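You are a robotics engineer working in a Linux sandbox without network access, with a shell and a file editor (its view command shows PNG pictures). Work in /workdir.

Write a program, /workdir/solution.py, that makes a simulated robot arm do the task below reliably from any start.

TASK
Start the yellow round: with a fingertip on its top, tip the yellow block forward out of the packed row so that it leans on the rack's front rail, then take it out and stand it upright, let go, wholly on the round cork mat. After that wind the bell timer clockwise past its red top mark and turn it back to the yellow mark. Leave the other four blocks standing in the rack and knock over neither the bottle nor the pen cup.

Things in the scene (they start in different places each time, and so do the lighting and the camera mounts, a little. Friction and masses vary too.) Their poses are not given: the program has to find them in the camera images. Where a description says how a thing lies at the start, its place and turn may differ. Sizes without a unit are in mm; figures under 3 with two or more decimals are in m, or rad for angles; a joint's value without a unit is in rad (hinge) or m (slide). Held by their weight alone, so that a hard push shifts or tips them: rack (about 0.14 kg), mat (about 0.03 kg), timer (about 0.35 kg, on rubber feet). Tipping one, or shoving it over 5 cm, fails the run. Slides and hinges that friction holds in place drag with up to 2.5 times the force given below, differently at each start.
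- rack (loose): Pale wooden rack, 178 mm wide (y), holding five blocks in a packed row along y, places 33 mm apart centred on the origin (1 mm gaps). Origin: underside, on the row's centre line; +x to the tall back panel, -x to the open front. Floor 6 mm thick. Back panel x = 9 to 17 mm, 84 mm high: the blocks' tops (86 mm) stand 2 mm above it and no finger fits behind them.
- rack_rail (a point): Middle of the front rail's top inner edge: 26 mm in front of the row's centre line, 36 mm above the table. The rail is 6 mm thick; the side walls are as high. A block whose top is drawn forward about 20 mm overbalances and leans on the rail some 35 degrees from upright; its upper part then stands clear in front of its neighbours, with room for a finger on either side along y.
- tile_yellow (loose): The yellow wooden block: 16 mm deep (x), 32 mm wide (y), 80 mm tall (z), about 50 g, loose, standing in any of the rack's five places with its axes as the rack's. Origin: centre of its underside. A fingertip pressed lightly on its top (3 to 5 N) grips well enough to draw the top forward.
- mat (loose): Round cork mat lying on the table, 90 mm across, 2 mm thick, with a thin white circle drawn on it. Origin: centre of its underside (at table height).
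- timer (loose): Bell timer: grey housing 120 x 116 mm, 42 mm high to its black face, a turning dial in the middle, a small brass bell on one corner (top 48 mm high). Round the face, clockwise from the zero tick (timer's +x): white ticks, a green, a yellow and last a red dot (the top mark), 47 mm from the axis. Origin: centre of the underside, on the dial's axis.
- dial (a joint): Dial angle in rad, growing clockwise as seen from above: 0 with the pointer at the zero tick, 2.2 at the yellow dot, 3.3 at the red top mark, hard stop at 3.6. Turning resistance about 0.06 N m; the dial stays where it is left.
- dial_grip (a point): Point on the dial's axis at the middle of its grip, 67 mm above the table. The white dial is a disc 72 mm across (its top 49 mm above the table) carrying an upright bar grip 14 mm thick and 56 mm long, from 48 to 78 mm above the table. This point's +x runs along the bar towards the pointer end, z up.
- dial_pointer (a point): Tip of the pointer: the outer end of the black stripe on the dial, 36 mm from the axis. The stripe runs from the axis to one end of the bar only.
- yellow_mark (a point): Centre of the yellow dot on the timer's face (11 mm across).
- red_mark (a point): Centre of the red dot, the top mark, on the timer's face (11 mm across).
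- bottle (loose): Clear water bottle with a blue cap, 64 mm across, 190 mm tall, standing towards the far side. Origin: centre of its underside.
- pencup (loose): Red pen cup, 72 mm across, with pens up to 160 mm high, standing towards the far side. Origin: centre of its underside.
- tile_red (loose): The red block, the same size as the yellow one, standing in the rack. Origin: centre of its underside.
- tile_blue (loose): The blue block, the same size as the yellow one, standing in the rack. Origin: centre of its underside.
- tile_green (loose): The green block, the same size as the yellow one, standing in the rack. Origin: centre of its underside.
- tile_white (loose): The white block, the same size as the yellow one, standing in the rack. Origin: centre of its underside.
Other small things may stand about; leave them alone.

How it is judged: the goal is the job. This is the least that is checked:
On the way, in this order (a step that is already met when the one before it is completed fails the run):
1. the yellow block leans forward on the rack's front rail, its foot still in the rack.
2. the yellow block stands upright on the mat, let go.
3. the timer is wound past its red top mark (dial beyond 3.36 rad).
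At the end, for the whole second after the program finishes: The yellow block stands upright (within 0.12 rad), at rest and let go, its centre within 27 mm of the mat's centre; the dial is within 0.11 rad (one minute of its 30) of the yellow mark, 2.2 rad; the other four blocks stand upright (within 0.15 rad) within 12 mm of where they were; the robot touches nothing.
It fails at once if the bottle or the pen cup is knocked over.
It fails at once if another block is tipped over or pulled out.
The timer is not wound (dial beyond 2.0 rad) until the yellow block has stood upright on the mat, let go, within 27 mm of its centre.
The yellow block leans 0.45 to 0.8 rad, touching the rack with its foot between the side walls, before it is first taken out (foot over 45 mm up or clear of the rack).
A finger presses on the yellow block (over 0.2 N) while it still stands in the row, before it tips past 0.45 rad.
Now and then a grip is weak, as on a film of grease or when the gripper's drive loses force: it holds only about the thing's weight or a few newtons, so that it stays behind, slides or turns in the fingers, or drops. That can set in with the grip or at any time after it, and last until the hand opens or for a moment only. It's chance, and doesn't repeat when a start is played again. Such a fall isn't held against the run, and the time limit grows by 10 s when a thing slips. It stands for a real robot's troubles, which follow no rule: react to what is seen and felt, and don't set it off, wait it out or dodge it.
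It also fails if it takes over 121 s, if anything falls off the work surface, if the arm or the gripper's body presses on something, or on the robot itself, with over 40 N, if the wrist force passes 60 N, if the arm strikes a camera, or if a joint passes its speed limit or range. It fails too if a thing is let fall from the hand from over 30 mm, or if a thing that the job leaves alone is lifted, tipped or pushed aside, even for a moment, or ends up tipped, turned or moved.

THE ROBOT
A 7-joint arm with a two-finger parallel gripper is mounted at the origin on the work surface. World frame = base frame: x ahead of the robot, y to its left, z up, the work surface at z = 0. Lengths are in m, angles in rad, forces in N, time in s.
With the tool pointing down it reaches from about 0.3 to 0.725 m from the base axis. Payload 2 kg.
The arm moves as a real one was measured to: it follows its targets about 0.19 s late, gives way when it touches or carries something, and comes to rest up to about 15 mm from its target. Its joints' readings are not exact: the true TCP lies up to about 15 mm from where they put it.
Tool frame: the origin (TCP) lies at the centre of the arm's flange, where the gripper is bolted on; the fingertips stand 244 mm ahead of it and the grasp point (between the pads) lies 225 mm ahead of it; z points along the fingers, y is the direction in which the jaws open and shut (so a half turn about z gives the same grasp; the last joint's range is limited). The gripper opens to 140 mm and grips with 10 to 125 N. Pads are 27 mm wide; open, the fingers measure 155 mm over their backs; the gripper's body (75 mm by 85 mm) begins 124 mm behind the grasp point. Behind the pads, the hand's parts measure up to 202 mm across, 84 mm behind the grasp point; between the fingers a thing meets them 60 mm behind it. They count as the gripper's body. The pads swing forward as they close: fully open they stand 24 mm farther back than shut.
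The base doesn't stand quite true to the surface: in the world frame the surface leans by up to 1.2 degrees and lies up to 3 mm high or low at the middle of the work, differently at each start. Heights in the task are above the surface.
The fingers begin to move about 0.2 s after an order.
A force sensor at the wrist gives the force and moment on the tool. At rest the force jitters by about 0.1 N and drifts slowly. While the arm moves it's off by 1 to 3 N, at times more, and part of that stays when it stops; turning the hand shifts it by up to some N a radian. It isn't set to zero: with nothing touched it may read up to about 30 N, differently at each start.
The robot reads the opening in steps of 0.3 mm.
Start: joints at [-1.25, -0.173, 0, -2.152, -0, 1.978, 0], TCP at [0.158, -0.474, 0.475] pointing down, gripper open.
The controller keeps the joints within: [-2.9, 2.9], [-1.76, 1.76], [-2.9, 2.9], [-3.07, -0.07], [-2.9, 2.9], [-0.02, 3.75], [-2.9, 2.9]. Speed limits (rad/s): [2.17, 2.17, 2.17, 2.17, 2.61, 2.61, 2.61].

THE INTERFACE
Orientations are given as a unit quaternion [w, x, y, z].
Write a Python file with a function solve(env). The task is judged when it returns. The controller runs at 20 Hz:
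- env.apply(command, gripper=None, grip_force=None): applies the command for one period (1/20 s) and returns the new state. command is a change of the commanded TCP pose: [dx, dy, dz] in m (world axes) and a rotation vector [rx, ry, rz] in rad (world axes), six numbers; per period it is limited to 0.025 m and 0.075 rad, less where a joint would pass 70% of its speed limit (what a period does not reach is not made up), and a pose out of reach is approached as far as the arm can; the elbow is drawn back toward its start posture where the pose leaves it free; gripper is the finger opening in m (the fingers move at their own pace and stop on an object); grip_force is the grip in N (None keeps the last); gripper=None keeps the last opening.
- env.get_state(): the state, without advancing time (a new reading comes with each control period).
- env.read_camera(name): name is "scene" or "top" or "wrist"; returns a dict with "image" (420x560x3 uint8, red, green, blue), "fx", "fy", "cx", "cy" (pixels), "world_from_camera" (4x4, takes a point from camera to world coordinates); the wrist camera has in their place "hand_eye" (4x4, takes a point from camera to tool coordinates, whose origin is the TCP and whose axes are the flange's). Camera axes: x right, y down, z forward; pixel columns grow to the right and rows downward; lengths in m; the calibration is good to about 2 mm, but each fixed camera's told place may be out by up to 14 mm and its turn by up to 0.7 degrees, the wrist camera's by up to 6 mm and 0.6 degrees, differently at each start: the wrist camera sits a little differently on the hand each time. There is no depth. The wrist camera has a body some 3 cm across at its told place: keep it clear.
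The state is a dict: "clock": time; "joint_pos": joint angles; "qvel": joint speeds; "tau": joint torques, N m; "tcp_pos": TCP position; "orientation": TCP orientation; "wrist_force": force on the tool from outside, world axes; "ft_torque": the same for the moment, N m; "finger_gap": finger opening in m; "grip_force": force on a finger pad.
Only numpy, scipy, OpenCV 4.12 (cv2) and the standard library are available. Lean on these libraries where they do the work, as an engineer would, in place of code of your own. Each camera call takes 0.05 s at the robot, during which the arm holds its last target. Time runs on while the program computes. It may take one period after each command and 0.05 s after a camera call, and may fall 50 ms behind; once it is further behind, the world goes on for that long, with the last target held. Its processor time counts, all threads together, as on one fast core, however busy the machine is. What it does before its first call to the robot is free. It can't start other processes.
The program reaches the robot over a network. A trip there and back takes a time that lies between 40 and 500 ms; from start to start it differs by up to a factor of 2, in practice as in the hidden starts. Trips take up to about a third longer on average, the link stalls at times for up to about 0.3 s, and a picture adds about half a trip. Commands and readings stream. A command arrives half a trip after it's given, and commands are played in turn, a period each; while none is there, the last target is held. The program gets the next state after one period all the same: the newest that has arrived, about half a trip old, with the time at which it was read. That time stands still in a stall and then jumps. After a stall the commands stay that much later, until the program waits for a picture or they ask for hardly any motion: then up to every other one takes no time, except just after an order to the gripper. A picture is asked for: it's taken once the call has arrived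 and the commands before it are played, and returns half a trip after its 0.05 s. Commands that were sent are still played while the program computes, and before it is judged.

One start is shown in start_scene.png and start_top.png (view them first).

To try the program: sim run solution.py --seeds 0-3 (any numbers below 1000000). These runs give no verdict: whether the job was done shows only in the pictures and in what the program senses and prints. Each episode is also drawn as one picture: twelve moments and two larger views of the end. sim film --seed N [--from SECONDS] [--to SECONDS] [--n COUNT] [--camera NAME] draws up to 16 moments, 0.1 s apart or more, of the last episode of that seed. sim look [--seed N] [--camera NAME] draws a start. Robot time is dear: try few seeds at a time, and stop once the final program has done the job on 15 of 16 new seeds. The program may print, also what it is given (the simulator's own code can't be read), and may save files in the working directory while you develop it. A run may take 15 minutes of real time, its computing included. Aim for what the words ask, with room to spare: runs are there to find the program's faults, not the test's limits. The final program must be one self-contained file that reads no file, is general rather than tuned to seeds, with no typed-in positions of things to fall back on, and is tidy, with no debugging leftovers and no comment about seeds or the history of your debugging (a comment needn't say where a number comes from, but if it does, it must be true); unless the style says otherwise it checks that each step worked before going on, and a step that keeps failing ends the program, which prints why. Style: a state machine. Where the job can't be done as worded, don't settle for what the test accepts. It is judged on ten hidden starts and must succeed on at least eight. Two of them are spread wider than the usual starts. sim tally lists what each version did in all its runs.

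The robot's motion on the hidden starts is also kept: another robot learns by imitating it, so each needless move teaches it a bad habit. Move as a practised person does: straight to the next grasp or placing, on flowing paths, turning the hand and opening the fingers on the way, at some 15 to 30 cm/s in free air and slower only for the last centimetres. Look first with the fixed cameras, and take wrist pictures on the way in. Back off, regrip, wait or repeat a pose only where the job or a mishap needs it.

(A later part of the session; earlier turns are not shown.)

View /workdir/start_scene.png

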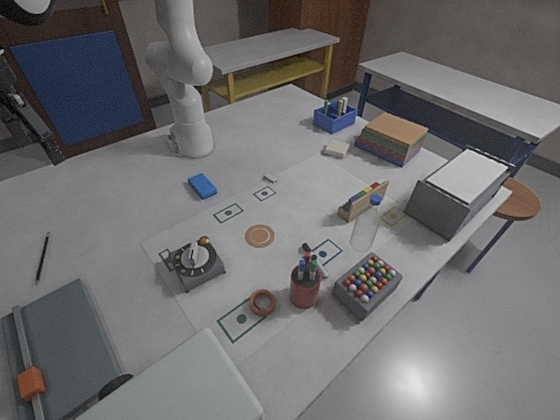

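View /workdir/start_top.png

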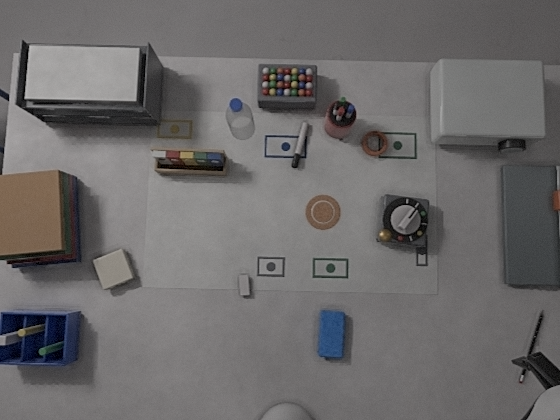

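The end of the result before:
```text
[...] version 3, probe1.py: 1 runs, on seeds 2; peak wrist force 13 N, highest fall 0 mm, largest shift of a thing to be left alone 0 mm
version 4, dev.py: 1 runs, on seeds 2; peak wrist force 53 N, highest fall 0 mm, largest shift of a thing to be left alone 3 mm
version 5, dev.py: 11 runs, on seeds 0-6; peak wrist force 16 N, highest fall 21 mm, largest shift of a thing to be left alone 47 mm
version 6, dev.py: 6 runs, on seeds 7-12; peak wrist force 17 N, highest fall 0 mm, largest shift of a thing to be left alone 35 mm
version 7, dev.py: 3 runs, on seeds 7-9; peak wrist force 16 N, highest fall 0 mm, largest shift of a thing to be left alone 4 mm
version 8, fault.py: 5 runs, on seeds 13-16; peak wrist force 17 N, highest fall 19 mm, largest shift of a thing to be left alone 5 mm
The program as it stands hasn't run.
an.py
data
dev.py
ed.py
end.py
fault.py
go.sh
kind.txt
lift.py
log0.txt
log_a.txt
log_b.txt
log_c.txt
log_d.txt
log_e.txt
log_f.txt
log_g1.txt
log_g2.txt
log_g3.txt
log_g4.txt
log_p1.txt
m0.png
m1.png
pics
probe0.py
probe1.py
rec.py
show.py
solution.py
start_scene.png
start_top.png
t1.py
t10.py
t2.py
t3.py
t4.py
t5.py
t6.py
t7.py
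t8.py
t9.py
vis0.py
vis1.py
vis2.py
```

```bash
cd /workdir && sed -n 356,420p solution.py
```

```bash
cd /workdir && sed -n 696,1060p solution.py
```

```bash
cd /workdir && sed -n 1060,1400p solution.py
```

```bash
cd /workdir && cat log_f.txt; cat log_g4.txt; ls pics | tail -30; cat rec.py an.py; sim --help; sim run --help
```

```text
def calibrate_wrist(shot):
    """Correct the told hand-eye pose by the outline of the fully open pads."""
    told = shot["hand_eye"]
    half, inner, outer, end = 0.0128, 0.07, 0.0765, 0.217
    pads = np.concatenate([
        polyline([[-half, s * outer, end - 0.045], [-half, s * outer, end], [-half, s * inner, end],
                  [half, s * inner, end], [half, s * inner, end - 0.02]][::s]) for s in (1, -1)])
    in_camera = carried(np.linalg.inv(told), pads)
    error, agreement = fit_edges(View(shot, np.eye(4)), lambda x: carried(placed(x), in_camera), np.zeros(6),
                                 [0.004] * 3 + [0.004, 0.002, 0.002], (16, 8, 4, 2), brightening)
    return told @ np.linalg.inv(placed(error)) if agreement > 0.45 else told


def rack_edges(empty_slot=None):
    """Edges of the rack and its blocks that show from above its front."""
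    chains = [[[0.009, -0.0885, 0.084], [0.0165, -0.0885, 0.084], [0.0165, 0.0885, 0.084], [0.009, 0.0885, 0.084]],
              [[-0.012, -0.0885, RAIL_TOP], [-0.032, -0.0885, RAIL_TOP], [-0.032, 0.0885, RAIL_TOP],
               [-0.012, 0.0885, RAIL_TOP]],
              [[RAIL_X, -0.08, RAIL_TOP], [RAIL_X, 0.08, RAIL_TOP]], [[-0.032, -0.085, 0], [-0.032, 0.085, 0]]]
    for slot, y in enumerate(SLOTS):
        left, right = np.clip([y + 0.0163, y - 0.0163], -0.0815, 0.0815)
        if slot != empty_slot:
            chains += [[[-0.008, left, 0.05], [-0.008, left, ROW_TOP], [0.008, left, ROW_TOP],
                        [0.008, right, ROW_TOP], [-0.008, right, ROW_TOP], [-0.008, right, 0.05]],
                       [[-0.008, left, ROW_TOP], [-0.008, right, ROW_TOP]]]
    return np.concatenate([polyline(chain, 0.004) for chain in chains])


def measure_rack(view, guess, reach, empty_slot=None):
    """The rack's pose, sought within reach of the guess by a hand that is square to it, and the agreement."""
    edges = rack_edges(empty_slot)
    smooth, clear = cv2.GaussianBlur(view.rgb, (0, 0), 1.2), cv2.erode(view.clear, np.ones((5, 5)))
    steps = np.arange(-reach, reach + 1e-4, 0.0015)
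    shifts = combinations(steps, steps, np.arange(-0.009, 0.01, 0.003))
    lengthwise = np.abs(edges[:, 1, 1]) > 0.9
    score = 0
    for across, chosen in (((0, 1), lengthwise), ((1, 0), ~lengthwise)):
        strength = np.minimum(np.linalg.norm(cv2.Sobel(smooth, -1, *across), axis=-1), 1) * clear
        points = transform(placed(guess), edges[chosen, 0][::3]) + shifts[:, None]
        score = score + view.read(strength, view.project(points)).sum(1)
    rough = moved(guess, shifts[score.argmax()])
    return fit_edges(view, lambda x: carried(placed(x), edges), rough, [0.003] * 3 + [0.02, 0.005, 0.005], (4, 3, 2))


def measure_mat(view, guess):
    shifts = np.arange(-0.03, 0.031, 0.003)
    guesses = np.r_[guess, 0] + combinations(shifts, shifts, [-0.012, 0, 0.012], [0])
    around = np.arange(0, 2 * np.pi, 0.2)
    inside, outside = (view.shows(spread(polar(MAT_RADIUS + d, around, MAT_TOP), guesses), "wood").mean(1)
                       for d in (-0.003, 0.003))
    edges = rim(MAT_TOP * UP, MAT_RADIUS, 100)
    return fit_edges(view, lambda x: carried(frame(x), edges), guesses[np.argmax(inside - outside), :3], [0.01] * 3)


def measure_timer(view, guess, known):
    """The timer's pose, its dial's angle, and how well the picture agrees; known keeps its height and tilt."""
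    shifts = np.arange(-0.012, 0.013, 0.003) if known else np.arange(-0.036, 0.037, 0.004)
    rough = match_timer(view, guess[:4] + combinations(shifts, shifts, [0], [-0.1, 0, 0.1]))
    shifts = [-0.003, 0, 0.003]
    rough = match_timer(view, rough + combinations(shifts, shifts, [0], np.arange(-np.pi, np.pi, 0.05)))
    shifts = np.arange(-0.004, 0.005, 0.002)
    heights = [0] if known else np.arange(-0.02, 0.021, 0.01)
    rough = match_timer(view, rough + combinations(shifts, shifts, heights, np.arange(-0.09, 0.1, 0.03)))
    rough = np.r_[rough[:3], guess[3] + wrap(rough[3] - guess[3]), guess[4:]]
```

```text

    def step(self, target, trimmed=ALL_AXES):
        if self.easing:
            self.trim = self.trim + self.easing.pop()
        hand = placed(target)
        wanted = frame(hand[:3, 3] + self.trim[:3], Rotation.from_rotvec(self.trim[3:]).as_matrix() @ hand[:3, :3])
        wanted = wanted @ FLANGE
        clock = self.state["clock"]
        self.state = self.env.apply(twist_between(self.sent, wanted), gripper=self.opening, grip_force=self.grip)
        self.joints.advance(wanted, self.state["joint_pos"])
        self.target, self.sent = target, wanted
        self.history.append((target, self.trim))
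        self.forces.append(self.state["wrist_force"])
        if np.linalg.norm(np.median(list(self.forces)[-3:], axis=0) - self.forces[0]) > 35:
            raise Failure("the hand has run into something")
        if self.state["clock"] > clock and np.any(trimmed):
            self.update_trim(trimmed)

    def update_trim(self, axes):
        """Compare the hand with the nearest point of the path it should have reached by now."""
        delay = self.delay
        path = np.array([target for target, _ in self.history])[-delay - 8:-delay + 3] * WEIGHTS
        here, legs = self.pose() * WEIGHTS, np.diff(path, axis=0)
        share = np.clip(((here - path[:-1]) * legs).sum(1) / ((legs ** 2).sum(1) + 1e-12), 0, 1)
        points = path[:-1] + share[:, None] * legs
        error = twist_between(placed(points[np.linalg.norm(points - here, axis=1).argmin()] / WEIGHTS), self.hand())
        gain = 0.2 / (1 + (np.linalg.norm(legs, axis=1).max() / PERIOD / 0.1) ** 2)
        change = gain * (self.history[-delay][1] - error - self.trim)
        self.trim = self.trim + axes * np.clip(change, -0.001 / WEIGHTS, 0.001 / WEIGHTS)

    def follow(self, legs, until=None, trimmed=ALL_AXES):
        """Flow through (pose, speed) waypoints; returns False if until() cut the path short."""
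        poses, times = [self.target], [0.0]
        for pose, speed in legs:
            change = pose - poses[-1]
            flange = (placed(pose) - placed(poses[-1])) @ FLANGE[:, 3]
            times.append(times[-1] + max(np.linalg.norm(change[:3]) / speed, np.linalg.norm(flange) / FAST,
                                         np.linalg.norm(change[3:]) / TURN_RATE, 1e-6))
            poses.append(pose)
        window = np.hanning(11)
        clock = np.arange(-3, times[-1] / PERIOD + 5) * PERIOD
        samples = np.stack([np.interp(clock, times, values) for values in np.transpose(poses)], 1)
        samples = convolve1d(samples, window / window.sum(), axis=0, mode="nearest")
        at = make_interp_spline(np.arange(len(samples) + 1), np.r_[self.target[None], samples], k=1)
        progress = 0.0
        while progress < len(samples):
            ahead = placed(at(min(progress + 1, len(samples)))) @ FLANGE
            progress += 1 / np.clip(self.joints.haste(placed(self.target) @ FLANGE, ahead), 1, 8)
            self.step(at(min(progress, len(samples))), trimmed)
            if until and until():
                return False
        return True

    def hold(self, seconds, until=None, trimmed=ALL_AXES):
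        """Keep the target; returns True as soon as until() holds."""
        for _ in range(round(seconds / PERIOD)):
            if until and until():
                return True
            self.step(self.target, trimmed)
        return False

    def settle(self):
        """Let the hand catch up with its target, most nearly along the jaws."""
        def there():
            error = (self.pose() - self.target)[:3] @ placed(self.target)[:3, :3]
            return np.all(np.abs(error) < [0.004, 0.0015, 0.006])
        self.hold(1.2, there)

    def relax(self):
        """Over the next steps, take off the push that the trim has built up against the joints' friction."""
        push = self.trim - twist_between(placed(self.target), self.hand())
        self.easing = [-np.clip(push, -SLACK, SLACK) / 6] * 6

    def set_jaws(self, opening, grip=None):
        self.opening, self.grip = opening, grip

    def close_on(self, width, grip):
        """Shut the jaws; True if they stop on something of this width."""
        self.set_jaws(0.0, grip)
        self.hold(2.0, lambda: self.gap < width + 0.004, trimmed=0)
        self.hold(0.1, trimmed=0)
        return abs(self.gap - width) < 0.005

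    def release(self, opening):
        self.set_jaws(opening)
        start = self.gap
        self.hold(2.0, lambda: self.gap > min(start + 0.004, opening - 0.002), trimmed=0)

    def touch_down(self, expected, overrun, felt):
        """Go down to the expected pose and creep on until felt(); returns the height there, or None."""
        creep = 0.008 / (self.delay * PERIOD + 0.25)
        legs = [(moved(expected, height * UP), speed)
                for height, speed in ((0.04, 0.12), (0.016, NEAR), (0.003, SLOW), (-overrun, creep))
                if expected[2] + height < self.target[2]]
        if self.follow(legs, felt, NOT_HEIGHT) and not self.hold(0.5, felt, NOT_HEIGHT):
            return None
        return self.pose()[2]


# ---------------------------------------------------------------- planning

def posture(poses):
    """For hand poses: the shoulder-to-wrist distance and the angle between forearm and hand."""
    hands = placed(poses)
    axis = hands[..., :3, 2]
    arm = transform(hands, [0, 0, TIP + 0.107]) - 0.333 * UP
    outward = arm - axis * (arm * axis).sum(-1, keepdims=True)
    wrist = arm - 0.088 * outward / np.linalg.norm(outward, axis=-1, keepdims=True)
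    reach = np.linalg.norm(wrist, axis=-1)
    upper, fore, crank = np.hypot(0.316, 0.0825), np.hypot(0.384, 0.0825), np.arctan2(0.0825, 0.384)
    fold = np.arccos(np.clip((reach ** 2 + fore ** 2 - upper ** 2) / (2 * reach * fore), -1, 1))
    slope = np.arcsin(wrist[..., 2] / reach) - fold - crank
    forearm = polar(np.cos(slope), np.arctan2(wrist[..., 1], wrist[..., 0]), np.sin(slope))
    bend = np.arccos(np.clip(-(forearm * axis).sum(-1), -1, 1))
    return reach, bend


def overturn(place, yaw):
    """Roughly how far the last joint would pass its comfortable range."""
    return np.maximum(np.abs(np.arctan2(place[..., 1], place[..., 0]) - yaw) - WRIST_RANGE, 0)


def hand_spheres(gap):
    """Spheres (x, y, z, radius) that cover the hand, its camera and the arm's wrist."""
    half = gap / 2
    finger = [(half + 0.004, 0.014, 0.014), (half + 0.004, 0.04, 0.015), (half + 0.014, 0.07, 0.02),
              (0.5 * half + 0.033, 0.103, 0.022), (0.3 * half + 0.042, 0.135, 0.024)]
    return np.array([[0, side * y, z, radius] for y, z, radius in finger for side in (1, -1)]
                    + [[0, 0, 0.17, 0.05], [0, 0, 0.22, 0.05], [-0.076, 0, 0.225, 0.025], [0, 0, 0.3, 0.07]])


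def clearance(poses, spheres, posts):
    """Least distance between the spheres at each hand pose and upright posts (x, y, radius, height)."""
    centres = transform(placed(poses), spheres[:, :3])[..., None, :]
    aside = np.hypot(centres[..., 0] - posts[:, 0], centres[..., 1] - posts[:, 1]) - posts[:, 2]
    above = centres[..., 2] - posts[:, 3]
    return (np.hypot(np.maximum(aside, 0), np.maximum(above, 0)) - spheres[:, 3:]).min((-2, -1))


def awkwardness(poses, gap, posts):
    """Cost of hand poses that come close to other things, strain the arm or straighten its wrist."""
    cramped = np.maximum(0.03 - clearance(poses, hand_spheres(gap), posts), 0)
    reach, bend = posture(moved(poses, 0.03 * UP))
    strain = np.abs(reach - np.clip(reach, *REACH)) + overturn(poses, poses[..., 3])
    return 100 * (cramped + strain) + 6 * np.maximum(0.55 - bend, 0) ** 2


def route(start, goal, spheres, posts, margin=0.025):
    """Waypoints of the flattest arch from start to goal that keeps clear of the posts."""
    share = np.linspace(0, 1, 17)[1:, None]
    inward = -(start + goal)[:2] / np.linalg.norm((start + goal)[:2])
    ends = np.minimum(clearance(np.array([start, goal]), spheres, posts), margin)
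    needed = np.minimum(np.minimum(ends[0] + 0.1 * share, ends[1] + 0.1 * (1 - share)), margin)[:, 0] - 0.002
    options = []
    for lift, swerve in sorted(combinations([0, 0.02, 0.04, 0.07, 0.11, 0.16], [0, 0.04, 0.09]).tolist(), key=sum):
        bulge = np.r_[swerve * inward, lift, 0, 0, 0]
        path = start + share * (goal - start) + np.sin(np.pi * share) ** 0.7 * bulge
        options.append((np.max(needed - clearance(path, spheres, posts)), path))
        if options[-1][0] <= 0:
            break
    return [(pose, FAST) for pose in min(options, key=lambda option: option[0])[1]]


class Grip(NamedTuple):
    """How the hand holds the block."""

    quarter: int                                  # quarter turns about the block's length
    slant: float                                  # angle between the hand and that length
    along: float = BLOCK[2] - GRASP_DEPTH / 2     # from the block's foot to the pinch

    @property
    def width(self):
        return BLOCK[1 - self.quarter % 2]

    @property
    def hand(self):
        """The hand in the block's frame."""
        return placed([0, 0, self.along, self.quarter * np.pi / 2, 0, -self.slant]) @ frame(-GRASP_DEPTH / 2 * UP)


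SLOT_GRIPS = [Grip(0, slant) for slant in np.arange(0.1, 0.8, 0.05)]
RAISING_GRIPS = [Grip(quarter, slant) for quarter in range(4) for slant in np.arange(-1.0, 1.01, 0.125)]
SHIFTING_GRIPS = [Grip(quarter, side * np.pi / 2, along)
                  for quarter in range(4) for side in (1, -1) for along in (0.015, 0.04, 0.065)]


def backed_off(pose, distance):
    return moved(pose, distance * placed(pose)[:3, 2])


def lowest_corner(pose):
    return pose[2] - PAD_HALF_WIDTH * abs(np.sin(pose[5]))


# ---------------------------------------------------------------- the job

class Job:
    """State machine: each state acts, checks the result and returns the next state."""

    TRIES = 5

    def __init__(self, env):
        self.arm = Arm(env)
        self.rack = self.slot = self.mat = self.timer = self.dial = self.bottle = self.pen_cup = None
        self.first_sight = None     # the top camera's first view and the rack in it
        self.yellow = None          # the block's colour
        self.block = None           # the block's frame where it rests
        self.in_slot = True
        self.grip = None            # how the hand takes it
        self.cramped = False        # the fingers could not get down beside it
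        self.held = None            # the block's frame in the hand
        self.foot = None            # where its foot was when it left the hand
        self.bar_quarter = None     # quarter turns between the hand and the dial's bar
        self.bearing_down = 0.0     # how far the hand is driven down on the dial
        self.unloaded = None        # the force reading before that
        self.wound = False

    def run(self):
        state, visits = self.survey, Counter()
        while state:
            visits[state.__name__] += 1
            if visits[state.__name__] > self.TRIES:
                raise Failure(f"{state.__name__} keeps failing")
            self.say(state.__name__)
            state = state()

    def say(self, *text):
        print(f"{self.arm.state['clock']:5.1f} s ", *text)

    def posts(self, with_rack=True):
        """What stands on the table, as upright cylinders."""
        things = [(self.bottle, 0.035, 0.15), (self.bottle, 0.022, 0.195), (self.pen_cup, 0.048, 0.165),
                  (self.timer, 0.062, DISC_TOP), (self.timer, DISC_RADIUS, BAR_TOP)]
        corners = transform(placed(self.timer), combinations([-0.04, 0.04], [-0.04, 0.04], [0]))
        things += [(place, 0.028, DISC_TOP) for place in corners]
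        if with_rack:
            for x, height in ((0.004, ROW_TOP), (-0.02, RAIL_TOP)):
                row = transform(placed(self.rack), combinations([x], np.linspace(-0.08, 0.08, 7), [0]))
                things += [(place, 0.018, height) for place in row]
        return np.array([[*place[:2], radius, height + self.rack[2]] for place, radius, height in things])

    def travel(self, goal, posts=None):
        arm = self.arm
        arm.follow(route(arm.target, goal, hand_spheres(arm.opening), self.posts() if posts is None else posts))

    # ---- finding things

    def survey(self):
        top, scene = self.arm.look("top"), self.arm.look("scene")
        self.arm.hand_eye = calibrate_wrist(self.arm.shoot("wrist"))
        try:
            rack, self.slot = find_rack(top)
            timer, self.dial = find_timer(top)
            self.mat, self.bottle, self.pen_cup = find_mat(top), find_bottle(top, scene), find_pen_cup(top, scene)
        except Failure as failure:
            self.say(failure)
            return self.survey
        self.rack, self.timer = np.r_[rack, 0, 0], np.r_[timer, 0, 0]
        self.first_sight = top, rack
        return self.approach_rack

    # ---- tipping the block

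    def in_rack(self, x, z):
        """Hand pose, square to the rack, in line with the yellow block."""
        return pose_of(placed(self.rack) @ frame([x, SLOTS[self.slot], z]))

    def approach_rack(self):
        arm = self.arm
        arm.set_jaws(0.14)
        self.travel(self.in_rack(0.0, ROW_TOP + 0.085))
        view = arm.look()
        shifts = np.arange(-0.04, 0.041, 0.004)
        rough = match_rack(view, self.rack[:4] + combinations(shifts, shifts, [-0.015, 0, 0.015], [-0.04, 0.04]))[0]
        shifts = np.arange(-0.004, 0.005, 0.002)
        rough, slot, score = match_rack(view, rough + combinations(shifts, shifts, 3 * shifts, 12 * shifts))
        rack, agreement = measure_rack(view, np.r_[rough, 0, 0], 0.003)
        self.say("rack", rack.round(4), (rack - self.rack).round(4), slot, self.slot, round(score, 2), round(agreement, 2))  #DBG
        if score < 3 or agreement < 0.35:
            self.say("the rack is not clear in the picture")
            self.rack[:2] = rough[:2]
            return self.approach_rack
        for thing in (self.mat, self.timer, self.bottle, self.pen_cup):
            thing[:3] += (rack - self.rack)[:3]
        self.rack, self.slot, self.yellow = rack, slot, Yellow(view, placed(rack), slot)
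        self.block = in_slot(placed(rack), slot, [0, 0, 0, 0, 0, LEAN])
        self.grip = self.choose_grip(SLOT_GRIPS, self.block)[0]
        return self.tip_block

    def tip_block(self):
        arm = self.arm
        arm.set_jaws(0.0, BLOCK_GRIP)
        rest = arm.lift_force(1)

        def pressing():
            return 2 * arm.state["grip_force"]

        on_top = self.in_rack(-0.006, ROW_TOP)
        height = arm.touch_down(on_top, 0.016, lambda: pressing() > 0.5 or arm.lift_force(3) - rest > 7)
        self.say("touch", height and round(height - on_top[2], 4), (arm.pose() - on_top).round(4))  #DBG
        if height is None or abs(height - on_top[2]) > 0.011:
            self.say("the block's top is not where it was seen")
            return self.approach_rack
        self.rack[2] += height - on_top[2]
        self.block[2, 3] += height - on_top[2]
        pressed = np.r_[on_top[:2], height - 0.006 - arm.trim[2], on_top[3:]]
        arm.follow([(pressed, SLOW)], trimmed=0)
        forward, start = -placed(self.rack)[:3, 0], arm.pose()[:3]
        for asked in np.arange(0, DRAW + 0.02, SLOW * PERIOD):
            drawn = (arm.pose()[:3] - start) @ forward
            if asked > DRAW and drawn + SLOW * PERIOD * arm.delay > DRAW:
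                break
            if asked < DRAW / 2:
                pressed[2] += np.clip(pressing() - PRESS, -3, 3) * 0.002 * PERIOD
            arm.step(moved(pressed, asked * forward), trimmed=0)
        clear = moved(on_top, (asked + 0.004) * forward + 0.018 * UP)

        def open_when_clear():
            if arm.target[2] > clear[2] - 0.004:
                arm.set_jaws(self.grip.width + SPARE_OPENING)

        arm.follow([(clear, NEAR), (backed_off(self.grasp_pose(), 0.055), FAST)], open_when_clear, trimmed=0)
        return self.check_slot

    def check_slot(self):
        view = self.arm.look()
        rack, agreement = measure_rack(view, self.rack, 0.015, self.slot)
        rack = rack if agreement > 0.35 else self.rack
        block, lean, quality = measure_in_slot(view, self.yellow, placed(rack), self.slot)
        self.say("lean", (rack - self.rack).round(4), round(agreement, 2), pose_of(np.linalg.inv(placed(rack)) @ block).round(4), round(quality, 2), np.round(self.grip, 2))  #DBG
        if quality < 0.3:
            self.say("the block is not in its slot")
            self.foot = self.block[:3, 3]
            return self.search_block
        if lean < 0.45:
            self.say("the block does not lean on the rail")
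            return self.approach_rack
        self.block = block
        return self.grasp_block

    # ---- taking the block to the mat

    def grasp_pose(self, grip=None, block=None):
        """Hand pose on the resting block, with the pads no lower than the table."""
        block = self.block if block is None else block
        pose = pose_of(block @ (grip or self.grip).hand, np.arctan2(block[1, 3], block[0, 3]))
        return moved(pose, max(self.mat[2] - lowest_corner(pose), 0) * UP)

    def standing_pose(self, held, yaw):
        """Hand poses, at the given yaws, that stand a held block on the middle of the mat."""
        pose = pose_of(np.linalg.inv(held))
        offset = spread(pose[None, :3], np.c_[np.zeros((len(yaw), 3)), yaw - pose[3]])[:, 0]
        return np.c_[self.mat + MAT_TOP * UP + offset, yaw, np.tile(pose[4:], (len(yaw), 1))]

    def way_out(self, grasp):
        """Waypoints that lift the block free: out of a slot it goes well forward, clear of the row and the rail."""
        if not self.in_slot:
            return [(moved(grasp, 0.02 * UP), NEAR), (moved(grasp, 0.055 * UP), 0.15)]
        forward = -placed(self.rack)[:3, 0]
        return [(moved(grasp, 0.016 * forward + 0.032 * UP), 0.06), (moved(grasp, 0.066 * forward + 0.072 * UP), 0.13)]

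    def choose_standing(self, held, yaw):
        """The easiest hand pose to stand a held block with, on the way from this yaw to the dial's, and its cost."""
        poses = self.standing_pose(held, yaw + np.arange(-3.0, 3.1, 0.2))
        onward = self.bar_yaw(self.dial, self.choose_bar_grip())
```

```text
        onward = self.bar_yaw(self.dial, self.choose_bar_grip())
        turning = np.abs(poses[:, 3] - yaw) + 0.8 * np.abs(poses[:, 3] - onward)
        costs = awkwardness(poses, BLOCK[1] + SPARE_OPENING, self.posts()) + 0.12 * turning
        return poses[costs.argmin()], costs.min()

    def choose_grip(self, grips, block):
        """The easiest grip and its cost: it shares the block's lean between the grasp and the mat."""
        posts, costs = self.posts(with_rack=not self.in_slot), {grips[0]: np.inf}
        for grip in grips:
            pose = self.grasp_pose(grip, block)
            if abs(pose[4]) < 0.4 and abs(pose[5]) < 1.0:
                poses = np.array([pose, self.way_out(pose)[-1][0]])
                costs[grip] = (awkwardness(poses, grip.width + SPARE_OPENING, posts).max() + pose[5] ** 4
                               + 0.1 * abs(pose[3] - self.arm.target[3]))
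                if grip not in SHIFTING_GRIPS:
                    costs[grip] += 0.5 * grip.slant ** 2 + self.choose_standing(np.linalg.inv(grip.hand), pose[3])[1]
        return min(costs.items(), key=lambda item: item[1])

    def grasp_block(self):
        arm = self.arm
        grasp = self.grasp_pose()
        grasp[3] = arm.target[3] + wrap(grasp[3] - arm.target[3])
        if lowest_corner(grasp) < self.mat[2] + 0.005:
            rest, pad = arm.lift_force(1), arm.state["grip_force"]
            height = arm.touch_down(grasp, 0.008,
                                    lambda: arm.state["grip_force"] > pad + 0.4 or arm.lift_force(3) - rest > 4)
            if height is not None and arm.target[2] > grasp[2] + 0.004:
                self.say("the fingers met something on the way down")
                self.cramped = True
                return self.regain_block
            arm.relax()
            arm.hold(0.15, trimmed=0)
        else:
            arm.follow([(backed_off(grasp, 0.03), NEAR), (grasp, 0.05)])
            arm.settle()
        self.say("grasp err", (arm.pose() - grasp).round(4))  #DBG
        if not arm.close_on(self.grip.width, BLOCK_GRIP):
            self.say("the jaws missed the block")
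            return self.regain_block
        square = placed([0, 0, 0, self.grip.quarter * np.pi / 2])
        block = np.linalg.inv(arm.hand()) @ self.block @ square
        lean = np.arctan2(-block[0, 2], block[2, 2])
        self.held = placed([block[0, 3], 0, block[2, 3], 0, 0, lean]) @ square.T
        return self.shift_block if self.grip in SHIFTING_GRIPS else self.carry_block

    def block_lost(self):
        return self.arm.gap < self.grip.width - 0.006

    def carry_to(self, goal):
        """Lift the block and take it to 3 cm above the goal; False if it is lost on the way."""
        arm = self.arm
        arm.relax()
        way_out = self.way_out(arm.target)
        block = np.c_[transform(self.held, combinations([0], [0], [0.01, 0.04, 0.07])), [0.021] * 3]
        spheres = np.r_[hand_spheres(self.grip.width), block]
        path = route(way_out[-1][0], moved(goal, 0.03 * UP), spheres, self.posts())
        return arm.follow(way_out + path, self.block_lost)

    def set_down(self, goal):
        """Lower the block until the mat bears it, let go and lift the hand; False if it is lost before."""
        arm = self.arm
        rest = arm.lift_force(1)

        def felt():
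            near = arm.pose()[2] < goal[2] + 0.008
            return self.block_lost() or arm.lift_force(3) - rest > (2 if near else 4)

        height = arm.touch_down(goal, 0.012, felt)
        self.say("touch", height and round(height - goal[2], 4), (arm.pose() - goal).round(4))  #DBG
        if self.block_lost():
            return False
        if height is not None and arm.target[2] < height - 0.012:
            arm.follow([(np.r_[goal[:2], height - 0.004, goal[3:]], NEAR)], trimmed=0)
        arm.relax()
        arm.hold(0.15, trimmed=0)
        arm.release(self.grip.width + SPARE_OPENING)
        self.foot = (arm.hand() @ self.held)[:3, 3]
        arm.follow([(moved(goal, 0.052 * UP), 0.15)], trimmed=0)
        return True

    def carry_block(self):
        if not self.carry_to(self.choose_standing(self.held, self.arm.target[3])[0]):
            return self.regain_block
        self.in_slot = False
        return self.stand_block

    def stand_block(self):
        arm = self.arm
        view = arm.look()
        mat, agreement = measure_mat(view, self.mat)
        if agreement > 0.4:
            self.say("mat", (mat - self.mat).round(4), round(agreement, 2))  #DBG
            self.mat = mat
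        held, quality = measure_in_hand(view, self.yellow.evidence(view, self.mat), arm.hand(), self.held)
        self.say("held", pose_of(self.held).round(3), (pose_of(held) - pose_of(self.held)).round(3), round(quality, 2), arm.target.round(2))  #DBG
        if self.block_lost():
            return self.regain_block
        if quality > 0.3 and np.linalg.norm(turn_between(self.held, held)) > 0.13:
            self.say("the block has turned in the hand")
            self.held = held
            arm.follow([(moved(self.choose_standing(held, arm.target[3])[0], 0.03 * UP), 0.12)], self.block_lost)
            return self.stand_block
        if quality > 0.3:
            expected = pose_of(self.held)
            self.held = placed((expected + pose_of(held, expected[3])) / 2)
        stood = self.set_down(self.standing_pose(self.held, arm.target[3:4])[0])
        return self.check_block if stood else self.regain_block

    def spot_block(self, view, within):
        """The loose block's frame, if it shows this close to where it left the hand."""
        expected = np.r_[self.foot[:2], self.mat[2] + MAT_TOP / 2]
        block = measure_loose(view, self.yellow.evidence(view), expected, within)
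        if block is None:
            block = measure_loose(view, self.yellow.evidence(view, self.mat), expected, within)
        return block

    def check_block(self):
        """See where the loose block is; unless it stands well on the mat, go for it again."""
        view = self.arm.look()
        block = self.spot_block(view, 0.18)
        if block is None:
            self.say("the block is not in view")
            return self.search_block
        self.block = top_end_first(view, block, self.foot)
        if block[2, 2] > 0.98 and np.linalg.norm((block[:3, 3] - self.mat)[:2]) < 0.02:
            return self.approach_timer
        self.say("the block does not stand on the middle of the mat")
        return self.approach_block

    # ---- getting a lost block back

    def regain_block(self):
        """After a miss or a slip, look again at where the block should be."""
        arm = self.arm
        self.say("the block is not in the hand")
        hand, grasp = arm.hand(), self.grasp_pose()
        still_near = np.linalg.norm(hand[:3, 3] - grasp[:3]) < 0.07
        self.foot = self.block[:3, 3] if still_near else (hand @ self.held)[:3, 3]
        arm.set_jaws(self.grip.width + SPARE_OPENING)
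        if self.in_slot and still_near:
            arm.follow([(backed_off(grasp, 0.06), 0.15)])
            return self.check_slot
        return self.search_block

    def search_block(self):
        """Look down on where the block was lost, or, the next time, on where the top camera sees it."""
        arm = self.arm
        self.in_slot = False
        arm.set_jaws(0.11)
        outward = np.arctan2(self.foot[1], self.foot[0])
        above = np.r_[self.foot[:2], self.mat[2] + 0.19, np.clip(arm.target[3], outward - 1.5, outward + 1.5), 0, 0]
        if np.linalg.norm((above - arm.target)[:3]) < 0.01:
            arm.follow([(moved(above, polar(0.2, outward - 2.0)), FAST)])
            block = self.spot_block(arm.look("top"), 0.25)
            if block is not None:
                above[:2] = self.foot[:2] = block[:2, 3]
        arm.follow([(moved(arm.target, 0.03 * UP), 0.15)]
                   + route(moved(arm.target, 0.03 * UP), above, hand_spheres(arm.opening), self.posts()))
        return self.check_block

    def approach_block(self):
        arm = self.arm
        self.grip, cost = self.choose_grip(RAISING_GRIPS, self.block)
        if self.cramped or cost > AWKWARD:
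            shifting, other = self.choose_grip(SHIFTING_GRIPS, self.block)
            if other < (np.inf if self.cramped else cost - 1):
                self.grip, cost = shifting, other
        self.say("cost", round(cost, 2))  #DBG
        if cost > 2 * AWKWARD:
            raise Failure("the block lies where the hand cannot safely get at it")
        self.cramped = False
        arm.set_jaws(self.grip.width + SPARE_OPENING)
        self.travel(moved(self.grasp_pose(), 0.055 * UP))
        self.say("grip", np.round(self.grip, 2), arm.target.round(2))  #DBG
        self.foot = self.block[:3, 3]
        block = self.spot_block(arm.look(), 0.06)
        if block is not None:
            alike = [block @ flip @ placed([0, 0, 0, turn]) for turn in (0, np.pi)
                     for flip in (np.eye(4), frame(BLOCK[2] * UP, DOWNWARD))]
            change = [np.linalg.norm(twist_between(self.block, option) * [10, 10, 10, 1, 1, 1]) for option in alike]
            if min(change) < 0.4:
                self.block = alike[np.argmin(change)]
        return self.grasp_block

    def shift_block(self):
        """Lay a block that could not be raised where it lay on the mat, turned the handiest way."""
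        arm = self.arm
        yaws = arm.target[3] + np.arange(-2.8, 2.9, 0.7)
        middle = transform(self.held, BLOCK[2] / 2 * UP)
        shifts = spread(middle[None], np.c_[np.zeros((len(yaws), 3)), yaws])[:, 0, :2]
        poses = np.c_[self.mat[:2] - shifts, np.tile([arm.pose()[2], 0, 0, 0], (len(yaws), 1))]
        poses[:, 3] = yaws
        costs = awkwardness(poses, self.grip.width + SPARE_OPENING, self.posts())
        costs += [self.choose_grip(RAISING_GRIPS[::2], placed(pose) @ self.held)[1] for pose in poses]
        goal = poses[costs.argmin()]
        if not (self.carry_to(goal) and self.set_down(goal)):
            return self.regain_block
        return self.search_block

    # ---- the timer

    @property
    def bar_width(self):
        return BAR_LENGTH if self.bar_quarter % 2 else BAR_THICKNESS

    def on_dial(self, yaw, height=0.0):
        """Hand pose on the dial's bar at this yaw, or that much above it."""
        depth = DISC_TOP + 0.008 - pad_setback(self.bar_width)
        return pose_of(placed(self.timer) @ placed([0, 0, depth + height, yaw - self.timer[3]]), yaw)

    def bar_yaw(self, dial, quarter):
        return self.timer[3] - dial + quarter * np.pi / 2

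    def read_dial(self, gripped=False):
        view = self.arm.look()
        guess = np.r_[self.arm.pose()[:2], self.timer[2:]]
        timer, dial, agreement = measure_timer(view, guess, gripped)
        self.say("timer", (timer - self.timer).round(4), round(dial, 3), round(agreement, 2))  #DBG
        if agreement < 0.5:
            self.say("the dial is not clear in the picture")
            return False
        self.dial = dial
        if not gripped:
            self.timer = timer
        return True

    def choose_bar_grip(self):
        """Quarter turns between hand and bar that let the wrist make the whole turn; by the bar's ends if possible."""
        stops = np.array([self.dial, SET_TO] if self.wound else [self.dial, SET_TO, WIND_TO])
        quarters = np.arange(-6, 9)
        yaws = self.bar_yaw(stops, quarters[:, None])
        excess = overturn(self.timer, yaws).max(1)
        return quarters[np.argmin(100 * excess + 3 * (quarters % 2 == 0) + np.abs(yaws[:, 0] - self.arm.target[3]))]

    def approach_timer(self):
        arm = self.arm
        self.bar_quarter = self.choose_bar_grip()
        arm.set_jaws(self.bar_width + SPARE_OPENING)
        block = [*self.block[:2, 3], 0.022, self.block[2, 3] + BLOCK[2]]
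        self.travel(self.on_dial(self.bar_yaw(self.dial, self.bar_quarter), 0.055), np.r_[self.posts(), [block]])
        expected = self.dial
        if not self.read_dial() or abs(self.dial - expected) > 0.3:
            return self.approach_timer
        return self.grasp_dial

    def grasp_dial(self):
        """Grip the bar lightly and bear down, so that all the timer's feet hold it against the turn."""
        arm = self.arm
        yaw = self.bar_yaw(self.dial, self.bar_quarter)
        grasp = self.on_dial(yaw)
        arm.follow([(self.on_dial(yaw, 0.03), NEAR), (grasp, 0.05)])
        arm.settle()
        self.say("grasp err", (arm.pose() - grasp).round(4))  #DBG
        if not arm.close_on(self.bar_width, DIAL_GRIP):
            self.say("the jaws missed the bar")
            return self.leave_dial
        self.unloaded = arm.lift_force(8)
        arm.relax()
        for _ in range(8):
            self.bear_down(0.018 / 8)
            arm.step(grasp, trimmed=0)
        return self.set_dial if self.wound else self.wind_dial

    def bear_down(self, further):
        """Drive the hand further down; it is drawn a little inwards, as the arm gives way outwards under load."""
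        further = np.clip(self.bearing_down + further, 0, 0.034) - self.bearing_down
        direction = -UP - polar(0.35, np.arctan2(self.timer[1], self.timer[0]))
        self.arm.trim = self.arm.trim + np.r_[further * direction, 0, 0, 0]
        self.bearing_down += further

    def turn_dial(self, goal):
        """Turn the gripped dial towards goal and read it; False if it has to be gripped anew."""
        arm = self.arm
        turn = goal - self.dial
        yaw = arm.pose()[3] - arm.trim[5] - turn - 0.02 * np.sign(turn)
        path = np.array([self.on_dial(step) for step in np.linspace(arm.target[3], yaw, 12)[1:]])
        if overturn(self.timer, yaw) > 0.15:
            return False
        gap, steps = arm.gap, itertools.count()

        def bar_lost():
            if next(steps) > arm.delay:
                self.bear_down(0.0012 * PERIOD * (BEARING - arm.lift_force(4) + self.unloaded))
            return abs(arm.gap - gap) > 0.004

        held = arm.follow([(pose, NEAR) for pose in path], bar_lost, trimmed=0)
        return held and self.read_dial(gripped=True) and abs(self.dial - goal) < 0.4

    def wind_dial(self):
        if not self.turn_dial(WIND_TO):
            return self.leave_dial
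        self.wound = self.dial > WOUND
        return self.set_dial if self.wound else self.wind_dial

    def set_dial(self):
        if self.turn_dial(SET_TO) and abs(self.dial - SET_TO) > 0.05:
            return self.set_dial
        return self.leave_dial

    def leave_dial(self):
        arm = self.arm
        stride = self.bearing_down / 6
        for count in range(6):
            if count == 3:
                arm.set_jaws(self.bar_width + SPARE_OPENING)
            self.bear_down(-stride)
            arm.step(arm.target, trimmed=0)
        arm.release(arm.opening)
        arm.follow([(self.on_dial(arm.target[3], 0.06), 0.15)], trimmed=0)
        if not self.read_dial():
            return self.approach_timer
        self.wound = self.wound or self.dial > WOUND
        return self.check_rack if self.wound and abs(self.dial - SET_TO) < 0.07 else self.approach_timer

    def check_rack(self):
        """The other blocks' tops must show where the first picture had them, with their colours."""
        first, rack = self.first_sight
        tops = transform(placed(rack), combinations([0], np.delete(SLOTS, self.slot), [ROW_TOP]))[:, None]
        patch = combinations([-0.004, 0, 0.004], [-0.006, 0, 0.006], [0])
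        before, after = (view.colours(tops + patch).mean(1) for view in (first, self.arm.look("top")))
        change = after / after.mean(1, keepdims=True) - before / before.mean(1, keepdims=True)
        print("   change", np.linalg.norm(change, axis=1).round(2))  #DBG
        if np.linalg.norm(change, axis=1).max() > 0.3:
            raise Failure("the block and the timer are set, but the other blocks do not show where they stood")


def solve(env):
    try:
        Job(env).run()
        print("done: the block stands on the mat and the timer is set")
    except Failure as failure:
        print("stopped:", failure)
```

```text
seed 7: ran (36.07 s, 0.56 s of it while the program computed)
  peaks (forces smoothed over 0.04 s; joint_speed as a share of its limit): {'wrist_N': 15.87, 'joint_speed': 0.43}
  printed:
      0.0 s  survey
      0.9 s  approach_rack
      5.7 s  rack [ 0.6201  0.2706  0.0066 -0.1185  0.0038  0.0198] [ 0.0208 -0.0043  0.0066 -0.0185  0.0038  0.0198] 4 4 6.14 0.8
      5.7 s  tip_block
      7.4 s  touch 0.0036 [ 0.0008 -0.0003  0.0036 -0.     -0.009  -0.0071]
     10.2 s  check_slot
     10.7 s  lean [-0.0059  0.003   0.0035 -0.0059  0.0026  0.0103] 0.79 [ 0.0008  0.0654  0.0108 -0.0004 -0.0001  0.6267] 0.87 [0.   0.25]
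     10.7 s  grasp_block
     12.6 s  grasp err [-0.0041 -0.0009  0.004   0.0022  0.0029  0.002 ]
     13.2 s  carry_block
     16.8 s  stand_block
     17.3 s  mat [-0.0098 -0.0015 -0.0078] 0.93
     17.3 s  held [ 0.015  0.    -0.056  0.     0.     0.243] [-0.003  0.     0.     0.001  0.     0.015] 0.77 [ 0.57 -0.1   0.1  -0.12  0.   -0.24]
     18.9 s  touch 0.0023 [-0.0013  0.0033  0.0023  0.0066  0.0168 -0.0144]
     20.1 s  check_block
       blob 895 [ 0.556 -0.088  0.001  3.009 -0.001 -0.005] 0.89 0.98
     20.6 s  approach_timer
     22.5 s  timer [-0.0182 -0.0038 -0.0074 -0.0617  0.0024 -0.0002] 0.228 0.99
     22.5 s  grasp_dial
     25.3 s  grasp err [-0.0008  0.002   0.0018  0.003   0.0018  0.0058]
     26.3 s  wind_dial
     30.2 s  timer [-0.0023 -0.0022 -0.0014 -0.0236  0.0009  0.0009] 3.437 0.86
     30.2 s  set_dial
     32.4 s  timer [-0.0003 -0.0006  0.0002  0.0052 -0.0011  0.0018] 2.241 0.92
     32.4 s  leave_dial
     34.3 s  timer [ 0.0003 -0.0019  0.0003 -0.002  -0.0006  0.0015] 2.228 0.99
     34.3 s  check_rack
       change [0.01 0.02 0.01 0.01]
    done: the block stands on the mat and the timer is set
    id 663330
seed 8: ran (36.55 s, 0.58 s of it while the program computed)
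  peaks (forces smoothed over 0.04 s; joint_speed as a share of its limit): {'wrist_N': 15.98, 'joint_speed': 0.55}
  printed:
      0.0 s  survey
      1.0 s  approach_rack
      5.0 s  rack [ 0.4652  0.2233  0.0009  0.1119 -0.0023  0.0008] [ 0.0096 -0.      0.0009 -0.0081 -0.0023  0.0008] 0 0 5.98 0.81
      5.0 s  tip_block
      7.1 s  touch 0.0014 [ 0.0011  0.0005  0.0014 -0.0001 -0.0001 -0.0011]
      9.8 s  check_slot
     10.3 s  lean [-0.0042  0.0034  0.0026  0.0055 -0.0006  0.0061] 0.84 [-0.0002 -0.0662  0.0105  0.0021  0.      0.6098] 0.92 [0.   0.45]
     10.3 s  grasp_block
     12.3 s  grasp err [-0.0039 -0.0013  0.0019 -0.      0.0004  0.0008]
     13.0 s  carry_block
     16.4 s  stand_block
     16.9 s  mat [-0.0048 -0.0005 -0.0007] 0.95
     16.9 s  held [ 0.029  0.    -0.05   0.     0.     0.447] [-0. -0.  0.  0.  0.  0.] 0.73 [ 0.62  0.03  0.09 -1.88  0.   -0.45]
     18.4 s  touch 0.0016 [ 0.0024  0.0006  0.0016 -0.0093 -0.0058 -0.0027]
     19.6 s  check_block
       blob 1154 [ 0.619  0.025 -0.    -1.988  0.004  0.002] 0.96 0.9
     20.1 s  approach_timer
     23.9 s  timer [-0.005   0.0017  0.003  -0.0026 -0.0029 -0.0014] 0.103 0.95
     23.9 s  grasp_dial
     25.5 s  grasp err [ 0.      0.0001  0.0049 -0.0023  0.0003  0.0043]
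     26.5 s  wind_dial
     30.6 s  timer [-0.0025 -0.0037 -0.0006 -0.0243 -0.0031 -0.0009] 3.517 0.85
     30.6 s  set_dial
     32.8 s  timer [-0.001  -0.0032  0.0003  0.0017 -0.0041  0.0019] 2.208 0.89
     32.8 s  leave_dial
     34.8 s  timer [-0.0011 -0.0048  0.0008 -0.011  -0.0036  0.0017] 2.201 0.99
     34.8 s  check_rack
       change [0.01 0.01 0.01 0.01]
    done: the block stands on the mat and the timer is set
    id 196382
seed 9: ran (34.97 s, 0.57 s of it while the program computed)
  peaks (forces smoothed over 0.04 s; joint_speed as a share of its limit): {'wrist_N': 13.82, 'joint_speed': 0.54}
  printed:
      0.0 s  survey
      0.9 s  approach_rack
      5.5 s  rack [ 0.6854  0.2032 -0.0014  0.1149 -0.0059  0.0075] [ 0.0057 -0.0146 -0.0014 -0.0051 -0.0059  0.0075] 3 3 5.72 0.68
      5.5 s  tip_block
      7.5 s  touch 0.0003 [-0.001  -0.0007  0.0003  0.0006 -0.0029 -0.0064]
     10.3 s  check_slot
     10.8 s  lean [-0.0099  0.0052  0.0048 -0.0047 -0.0047  0.0012] 0.75 [ 0.      0.0331  0.0101 -0.0004 -0.0003  0.5992] 0.91 [0.   0.35]
     10.8 s  grasp_block
     12.6 s  grasp err [-0.003  -0.0014  0.0037 -0.0015 -0.0007  0.0019]
     13.2 s  carry_block
     16.9 s  stand_block
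     17.4 s  mat [-0.0133  0.0067  0.0062] 0.9
     17.4 s  held [ 0.021  0.    -0.053  0.     0.     0.344] [-0.  0.  0.  0.  0.  0.] 0.73 [ 0.58 -0.    0.09  2.31  0.   -0.34]
     19.0 s  touch 0.0016 [-0.004  -0.0001  0.0016  0.0036 -0.0014 -0.0052]
     20.2 s  check_block
       blob 908 [ 0.558  0.003  0.008  2.328  0.    -0.   ] 0.9 0.97
     20.7 s  approach_timer
     22.9 s  timer [-0.0157  0.0012  0.0059  0.0291 -0.0038 -0.0025] 0.611 0.95
     22.9 s  grasp_dial
     24.5 s  grasp err [-0.0011  0.0007  0.0024 -0.0079  0.0133 -0.0018]
     25.5 s  wind_dial
     29.1 s  timer [-0.0006 -0.0031 -0.0008  0.0016 -0.0025 -0.0014] 3.52 0.84
     29.1 s  set_dial
     31.3 s  timer [ 0.0002 -0.0024  0.0005  0.027  -0.0034 -0.0007] 2.203 0.9
     31.3 s  leave_dial
     33.2 s  timer [ 0.     -0.0039  0.0006  0.0131 -0.0028 -0.001 ] 2.19 0.98
     33.2 s  check_rack
       change [0.01 0.01 0.01 0.02]
    done: the block stands on the mat and the timer is set
    id 751071
seed 7 drawn, picture: /workdir/pics/film_48_7.png
seed 8 drawn, picture: /workdir/pics/film_48_8.png
seed 9 drawn, picture: /workdir/pics/film_48_9.png
3 run
seed 16: ran (39.73 s, 0.58 s of it while the program computed)
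  peaks (forces smoothed over 0.04 s; joint_speed as a share of its limit): {'wrist_N': 12.36, 'joint_speed': 0.52}
  printed:
      0.0 s  survey
      0.8 s  approach_rack
      4.7 s  rack [ 0.5183  0.1363  0.0005 -0.0615 -0.0017  0.0009] [ 0.022   0.0024  0.0005 -0.0115 -0.0017  0.0009] 3 3 5.81 0.81
      4.7 s  tip_block
      6.6 s  touch 0.0033 [ 0.004   0.0022  0.0033 -0.      0.0018 -0.0033]
      9.3 s  check_slot
      9.7 s  lean [-0.005   0.0032  0.0019  0.001  -0.0039  0.0068] 0.63 [0.0012 0.0325 0.0108 0.0005 0.0003 0.6223] 0.8 [0.   0.45]
      9.7 s  grasp_block
     11.7 s  grasp err [-0.0038 -0.001   0.0024  0.0005  0.0011  0.0015]
     12.2 s  carry_block
     15.5 s  stand_block
     15.9 s  mat [-0.0066  0.006   0.0068] 0.88
     15.9 s  held [ 0.029  0.    -0.05   0.     0.     0.447] [0.001 0.001 0.001 0.    0.001 0.028] 0.79 [ 0.58 -0.15  0.09  1.54  0.   -0.45]
     17.5 s  touch 0.0006 [-0.0011 -0.0001  0.0006  0.0042  0.0006 -0.0025]
     18.7 s  check_block
       blob 950 [ 0.568 -0.14   0.003 -1.598  0.003  0.007] 0.85 0.98
     19.1 s  approach_timer
     21.0 s  timer [-0.0082  0.0036  0.0069  0.0201 -0.0047 -0.0019] 0.634 0.99
     21.0 s  grasp_dial
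     22.4 s  grasp err [-0.0005  0.003   0.0042 -0.0081  0.0127  0.0116]
     23.4 s  wind_dial
     24.5 s  leave_dial
     26.3 s  timer [-0.0063 -0.003   0.001  -0.0572 -0.0035 -0.0004] 1.222 0.99
     26.3 s  approach_timer
     27.5 s  timer [ 0.0005  0.0004 -0.0005  0.0093 -0.0034 -0.0004] 1.224 0.99
     27.5 s  grasp_dial
     30.1 s  grasp err [-0.0018  0.0009  0.0011  0.0008 -0.0002  0.0003]
     31.1 s  wind_dial
     34.0 s  timer [-0.0008 -0.0013 -0.0003 -0.0185 -0.0042 -0.0015] 3.501 0.85
     34.0 s  set_dial
     36.1 s  timer [ 0.001  -0.      0.0002  0.0034 -0.0047  0.0011] 2.215 0.86
     36.1 s  leave_dial
     38.0 s  timer [ 0.0012 -0.0012  0.0006 -0.006  -0.0039  0.002 ] 2.201 0.98
     38.0 s  check_rack
       change [0. 0. 0. 0.]
    done: the block stands on the mat and the timer is set
    id 174358
seed 16 drawn, picture: /workdir/pics/film_52_16.png
1 run
film_31_2.png
film_35_2.png
film_35_3.png
film_35_4.png
film_35_5.png
film_39_3.png
film_39_4.png
film_39_5.png
film_39_6.png
film_45_10.png
film_45_11.png
film_45_12.png
film_45_7.png
film_45_8.png
film_45_9.png
film_48_7.png
film_48_8.png
film_48_9.png
film_49_13.png
film_50_14.png
film_51_15.png
film_52_16.png
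film_53_14.png
look_1.png
look_2.png
look_3.png
part_0_4.png
part_1_4.png
part_2_7.png
part_3_14.png
import pickle, numpy as np, time
class Rec:
    def __init__(s,env): s.env=env; s.log=[]; s.pics=[]; s.id=None; s.notes=[]
    def apply(s,c,gripper=None,grip_force=None):
        st=s.env.apply(c,gripper=gripper,grip_force=grip_force); s.log.append((np.array(c),gripper,st)); return st
    def get_state(s): return s.env.get_state()
    def read_camera(s,n):
        a=s.env.get_state(); d=s.env.read_camera(n); s.pics.append((n,d,s.env.get_state(),len(s.log),a))
        if s.id is None: s.id=int(d['image'].sum())%1000000
        return d
    def save(s):
        pickle.dump(dict(log=s.log,pics=s.pics,notes=s.notes),open('data/run_%d.pkl'%s.id,'wb')); print('id',s.id)
import pickle,cv2,numpy as np
from scipy.spatial.transform import Rotation as Rot
np.set_printoptions(precision=4,suppress=True,linewidth=200)
def load(n): return pickle.load(open(f'data/{n}.pkl','rb'))
def sheet(ims,fn,cols=3,gain=1.4):
    ims=list(ims)
    while len(ims)%cols: ims.append(0*ims[0])
    cv2.imwrite(fn,cv2.convertScaleAbs(np.vstack([np.hstack(ims[i:i+cols]) for i in range(0,len(ims),cols)]),alpha=gain))
def plot(series,fn,W=1600,H=170):
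    out=[]
    for name,t,Y in series:
        im=np.full((H,W,3),255,np.uint8);Y=np.asarray(Y).reshape(len(t),-1);lo,hi=Y.min(),Y.max()+1e-9
        X=lambda t_:(t_-t[0])/(t[-1]-t[0])*(W-1)
        for s in range(int(np.ceil(t[0])),int(t[-1])+1):
            cv2.line(im,(int(X(s)),0),(int(X(s)),H),(230,230,230));cv2.putText(im,str(s),(int(X(s)),H-2),0,.35,(90,90,90))
        if lo<0<hi: y0=int(H-5-(0-lo)/(hi-lo)*(H-10));cv2.line(im,(0,y0),(W,y0),(180,180,180))
        for k in range(Y.shape[1]):
            cv2.polylines(im,[np.int32(np.c_[X(t),H-5-(Y[:,k]-lo)/(hi-lo)*(H-10)])],False,[(0,0,255),(0,150,0),(255,0,0),(0,0,0),(200,0,200),(0,180,180),(180,180,0)][k],1,cv2.LINE_AA)
        cv2.putText(im,f'{name} [{lo:.3f},{hi:.3f}]',(5,14),0,.5,(0,0,0));im[-1]=0;out.append(im)
    cv2.imwrite(fn,np.vstack(out))
def traces(r,fn,t0=0,t1=1e9):
    L=r['log'];g=lambda k:np.array([l[2][k] for l in L]);t=g('clock');s0=r['pics'][0][2]
    cmd=s0['tcp_pos']+np.cumsum([l[0][:3] for l in L],0);R=Rot.from_quat(s0['orientation'],scalar_first=True);Rs=[]
    for l in L: R=Rot.from_rotvec(l[0][3:])*R;Rs.append(R)
    Rs=Rot.concatenate(Rs);Rm=Rot.from_quat(g('orientation'),scalar_first=True)
    tip=g('tcp_pos')+Rm.apply([0,0,.244]);ct=cmd+Rs.apply([0,0,.244]);m=(t>=t0)&(t<=t1)
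    sp=np.r_[0,np.linalg.norm(np.diff(tip,axis=0),axis=1)/np.maximum(np.diff(t),.05)]
    plot([(n,t[m],Y[m]) for n,Y in [('tip',tip-(tip[m][0] if t0 else 0)),('speed',sp),('tip err mm',np.clip((tip-ct)*1e3,-20,20)),('rot err',np.clip((Rm*Rs.inv()).as_rotvec(),-.05,.05)),('F',g('wrist_force')-g('wrist_force')[0]),('M',g('ft_torque')-g('ft_torque')[0]),('gap',g('finger_gap')),('gf',g('grip_force')),('q',g('joint_pos'))]],fn)
    return t,tip,ct,g
import solution as S
def views(r):
    HE=S.calibrate_wrist(r['pics'][2][1]);out=[]
    for n,shot,st,k,_ in r['pics']:
        class Env:
            def get_state(s):return st
            def read_camera(s,n):return shot
        a=S.Arm(Env());a.hand_eye=HE;a.cast=out[3].cast if len(out)>3 else None;a.hold=lambda *x,**k:None;v=a.look(n);v.hand=a.hand();v.gap=a.gap;v.name=n;v.shot=shot;v.clock=st['clock'];out.append(v)
    return out
def overlay(v,edges=(),box=(150,130,420,330),k=3):
    im=v.shot['image'][...,::-1].copy();im[v.clear<.5]//=2
    im=cv2.resize(im,None,fx=k,fy=k,interpolation=cv2.INTER_CUBIC)
    for e,c in zip(edges,[(0,255,0),(255,0,255),(255,0,0)]):
        for p in v.project(e[:,0] if e.ndim==3 else e): cv2.circle(im,tuple(np.int32((p+.5)*k)),1,c,-1)
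    return im[box[1]*k:box[3]*k,box[0]*k:box[2]*k]
def traces(r,fn,t0=0,t1=1e9):
    L=r['log'][:len(r['notes'])];g=lambda k:np.array([l[2][k] for l in L]);t=g('clock');m=(t>=t0)&(t<=t1)
    tg=np.array([n[0] for n in r['notes']]);tr=np.array([n[1] for n in r['notes']]);D=r['notes'][-1][2]
    P=np.array([S.pose_of(S.frame(l[2]['tcp_pos'],Rot.from_quat(l[2]['orientation'],scalar_first=True).as_matrix())@np.linalg.inv(S.FLANGE),y) for l,y in zip(L,tg[:,3])])
    idx=np.maximum(np.arange(len(t))-D,0)
    for p in r['pics']: idx[p[3]:]=np.maximum(idx[p[3]:],p[3]-1)
    e=P-tg[idx];sp=np.r_[0,np.linalg.norm(np.diff(P[:,:3],axis=0),axis=1)/np.maximum(np.diff(t),.05)]
    plot([(n,t[m],Y[m]) for n,Y in [('z',np.c_[P[:,2],tg[:,2]]),('speed',sp),(f'err mm D={D}',np.clip(e[:,:3]*1e3,-8,8)),('trim',tr[:,:3]*1e3),('rot err',np.clip(e[:,3:],-.04,.04)),('rot trim',tr[:,3:]),('F',g('wrist_force')-g('wrist_force')[0]),('gap,gf',np.c_[g('finger_gap')*500,g('grip_force')]),('q',g('joint_pos'))]],fn)
usage: sim [-h] {run,look,film,tally} ...

positional arguments:
  {run,look,film,tally}

options:
  -h, --help            show this help message and exit
usage: sim run [-h] [--seeds SEEDS] [--film] program

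positional arguments:
  program

options:
  -h, --help     show this help message and exit
  --seeds SEEDS
  --film
```

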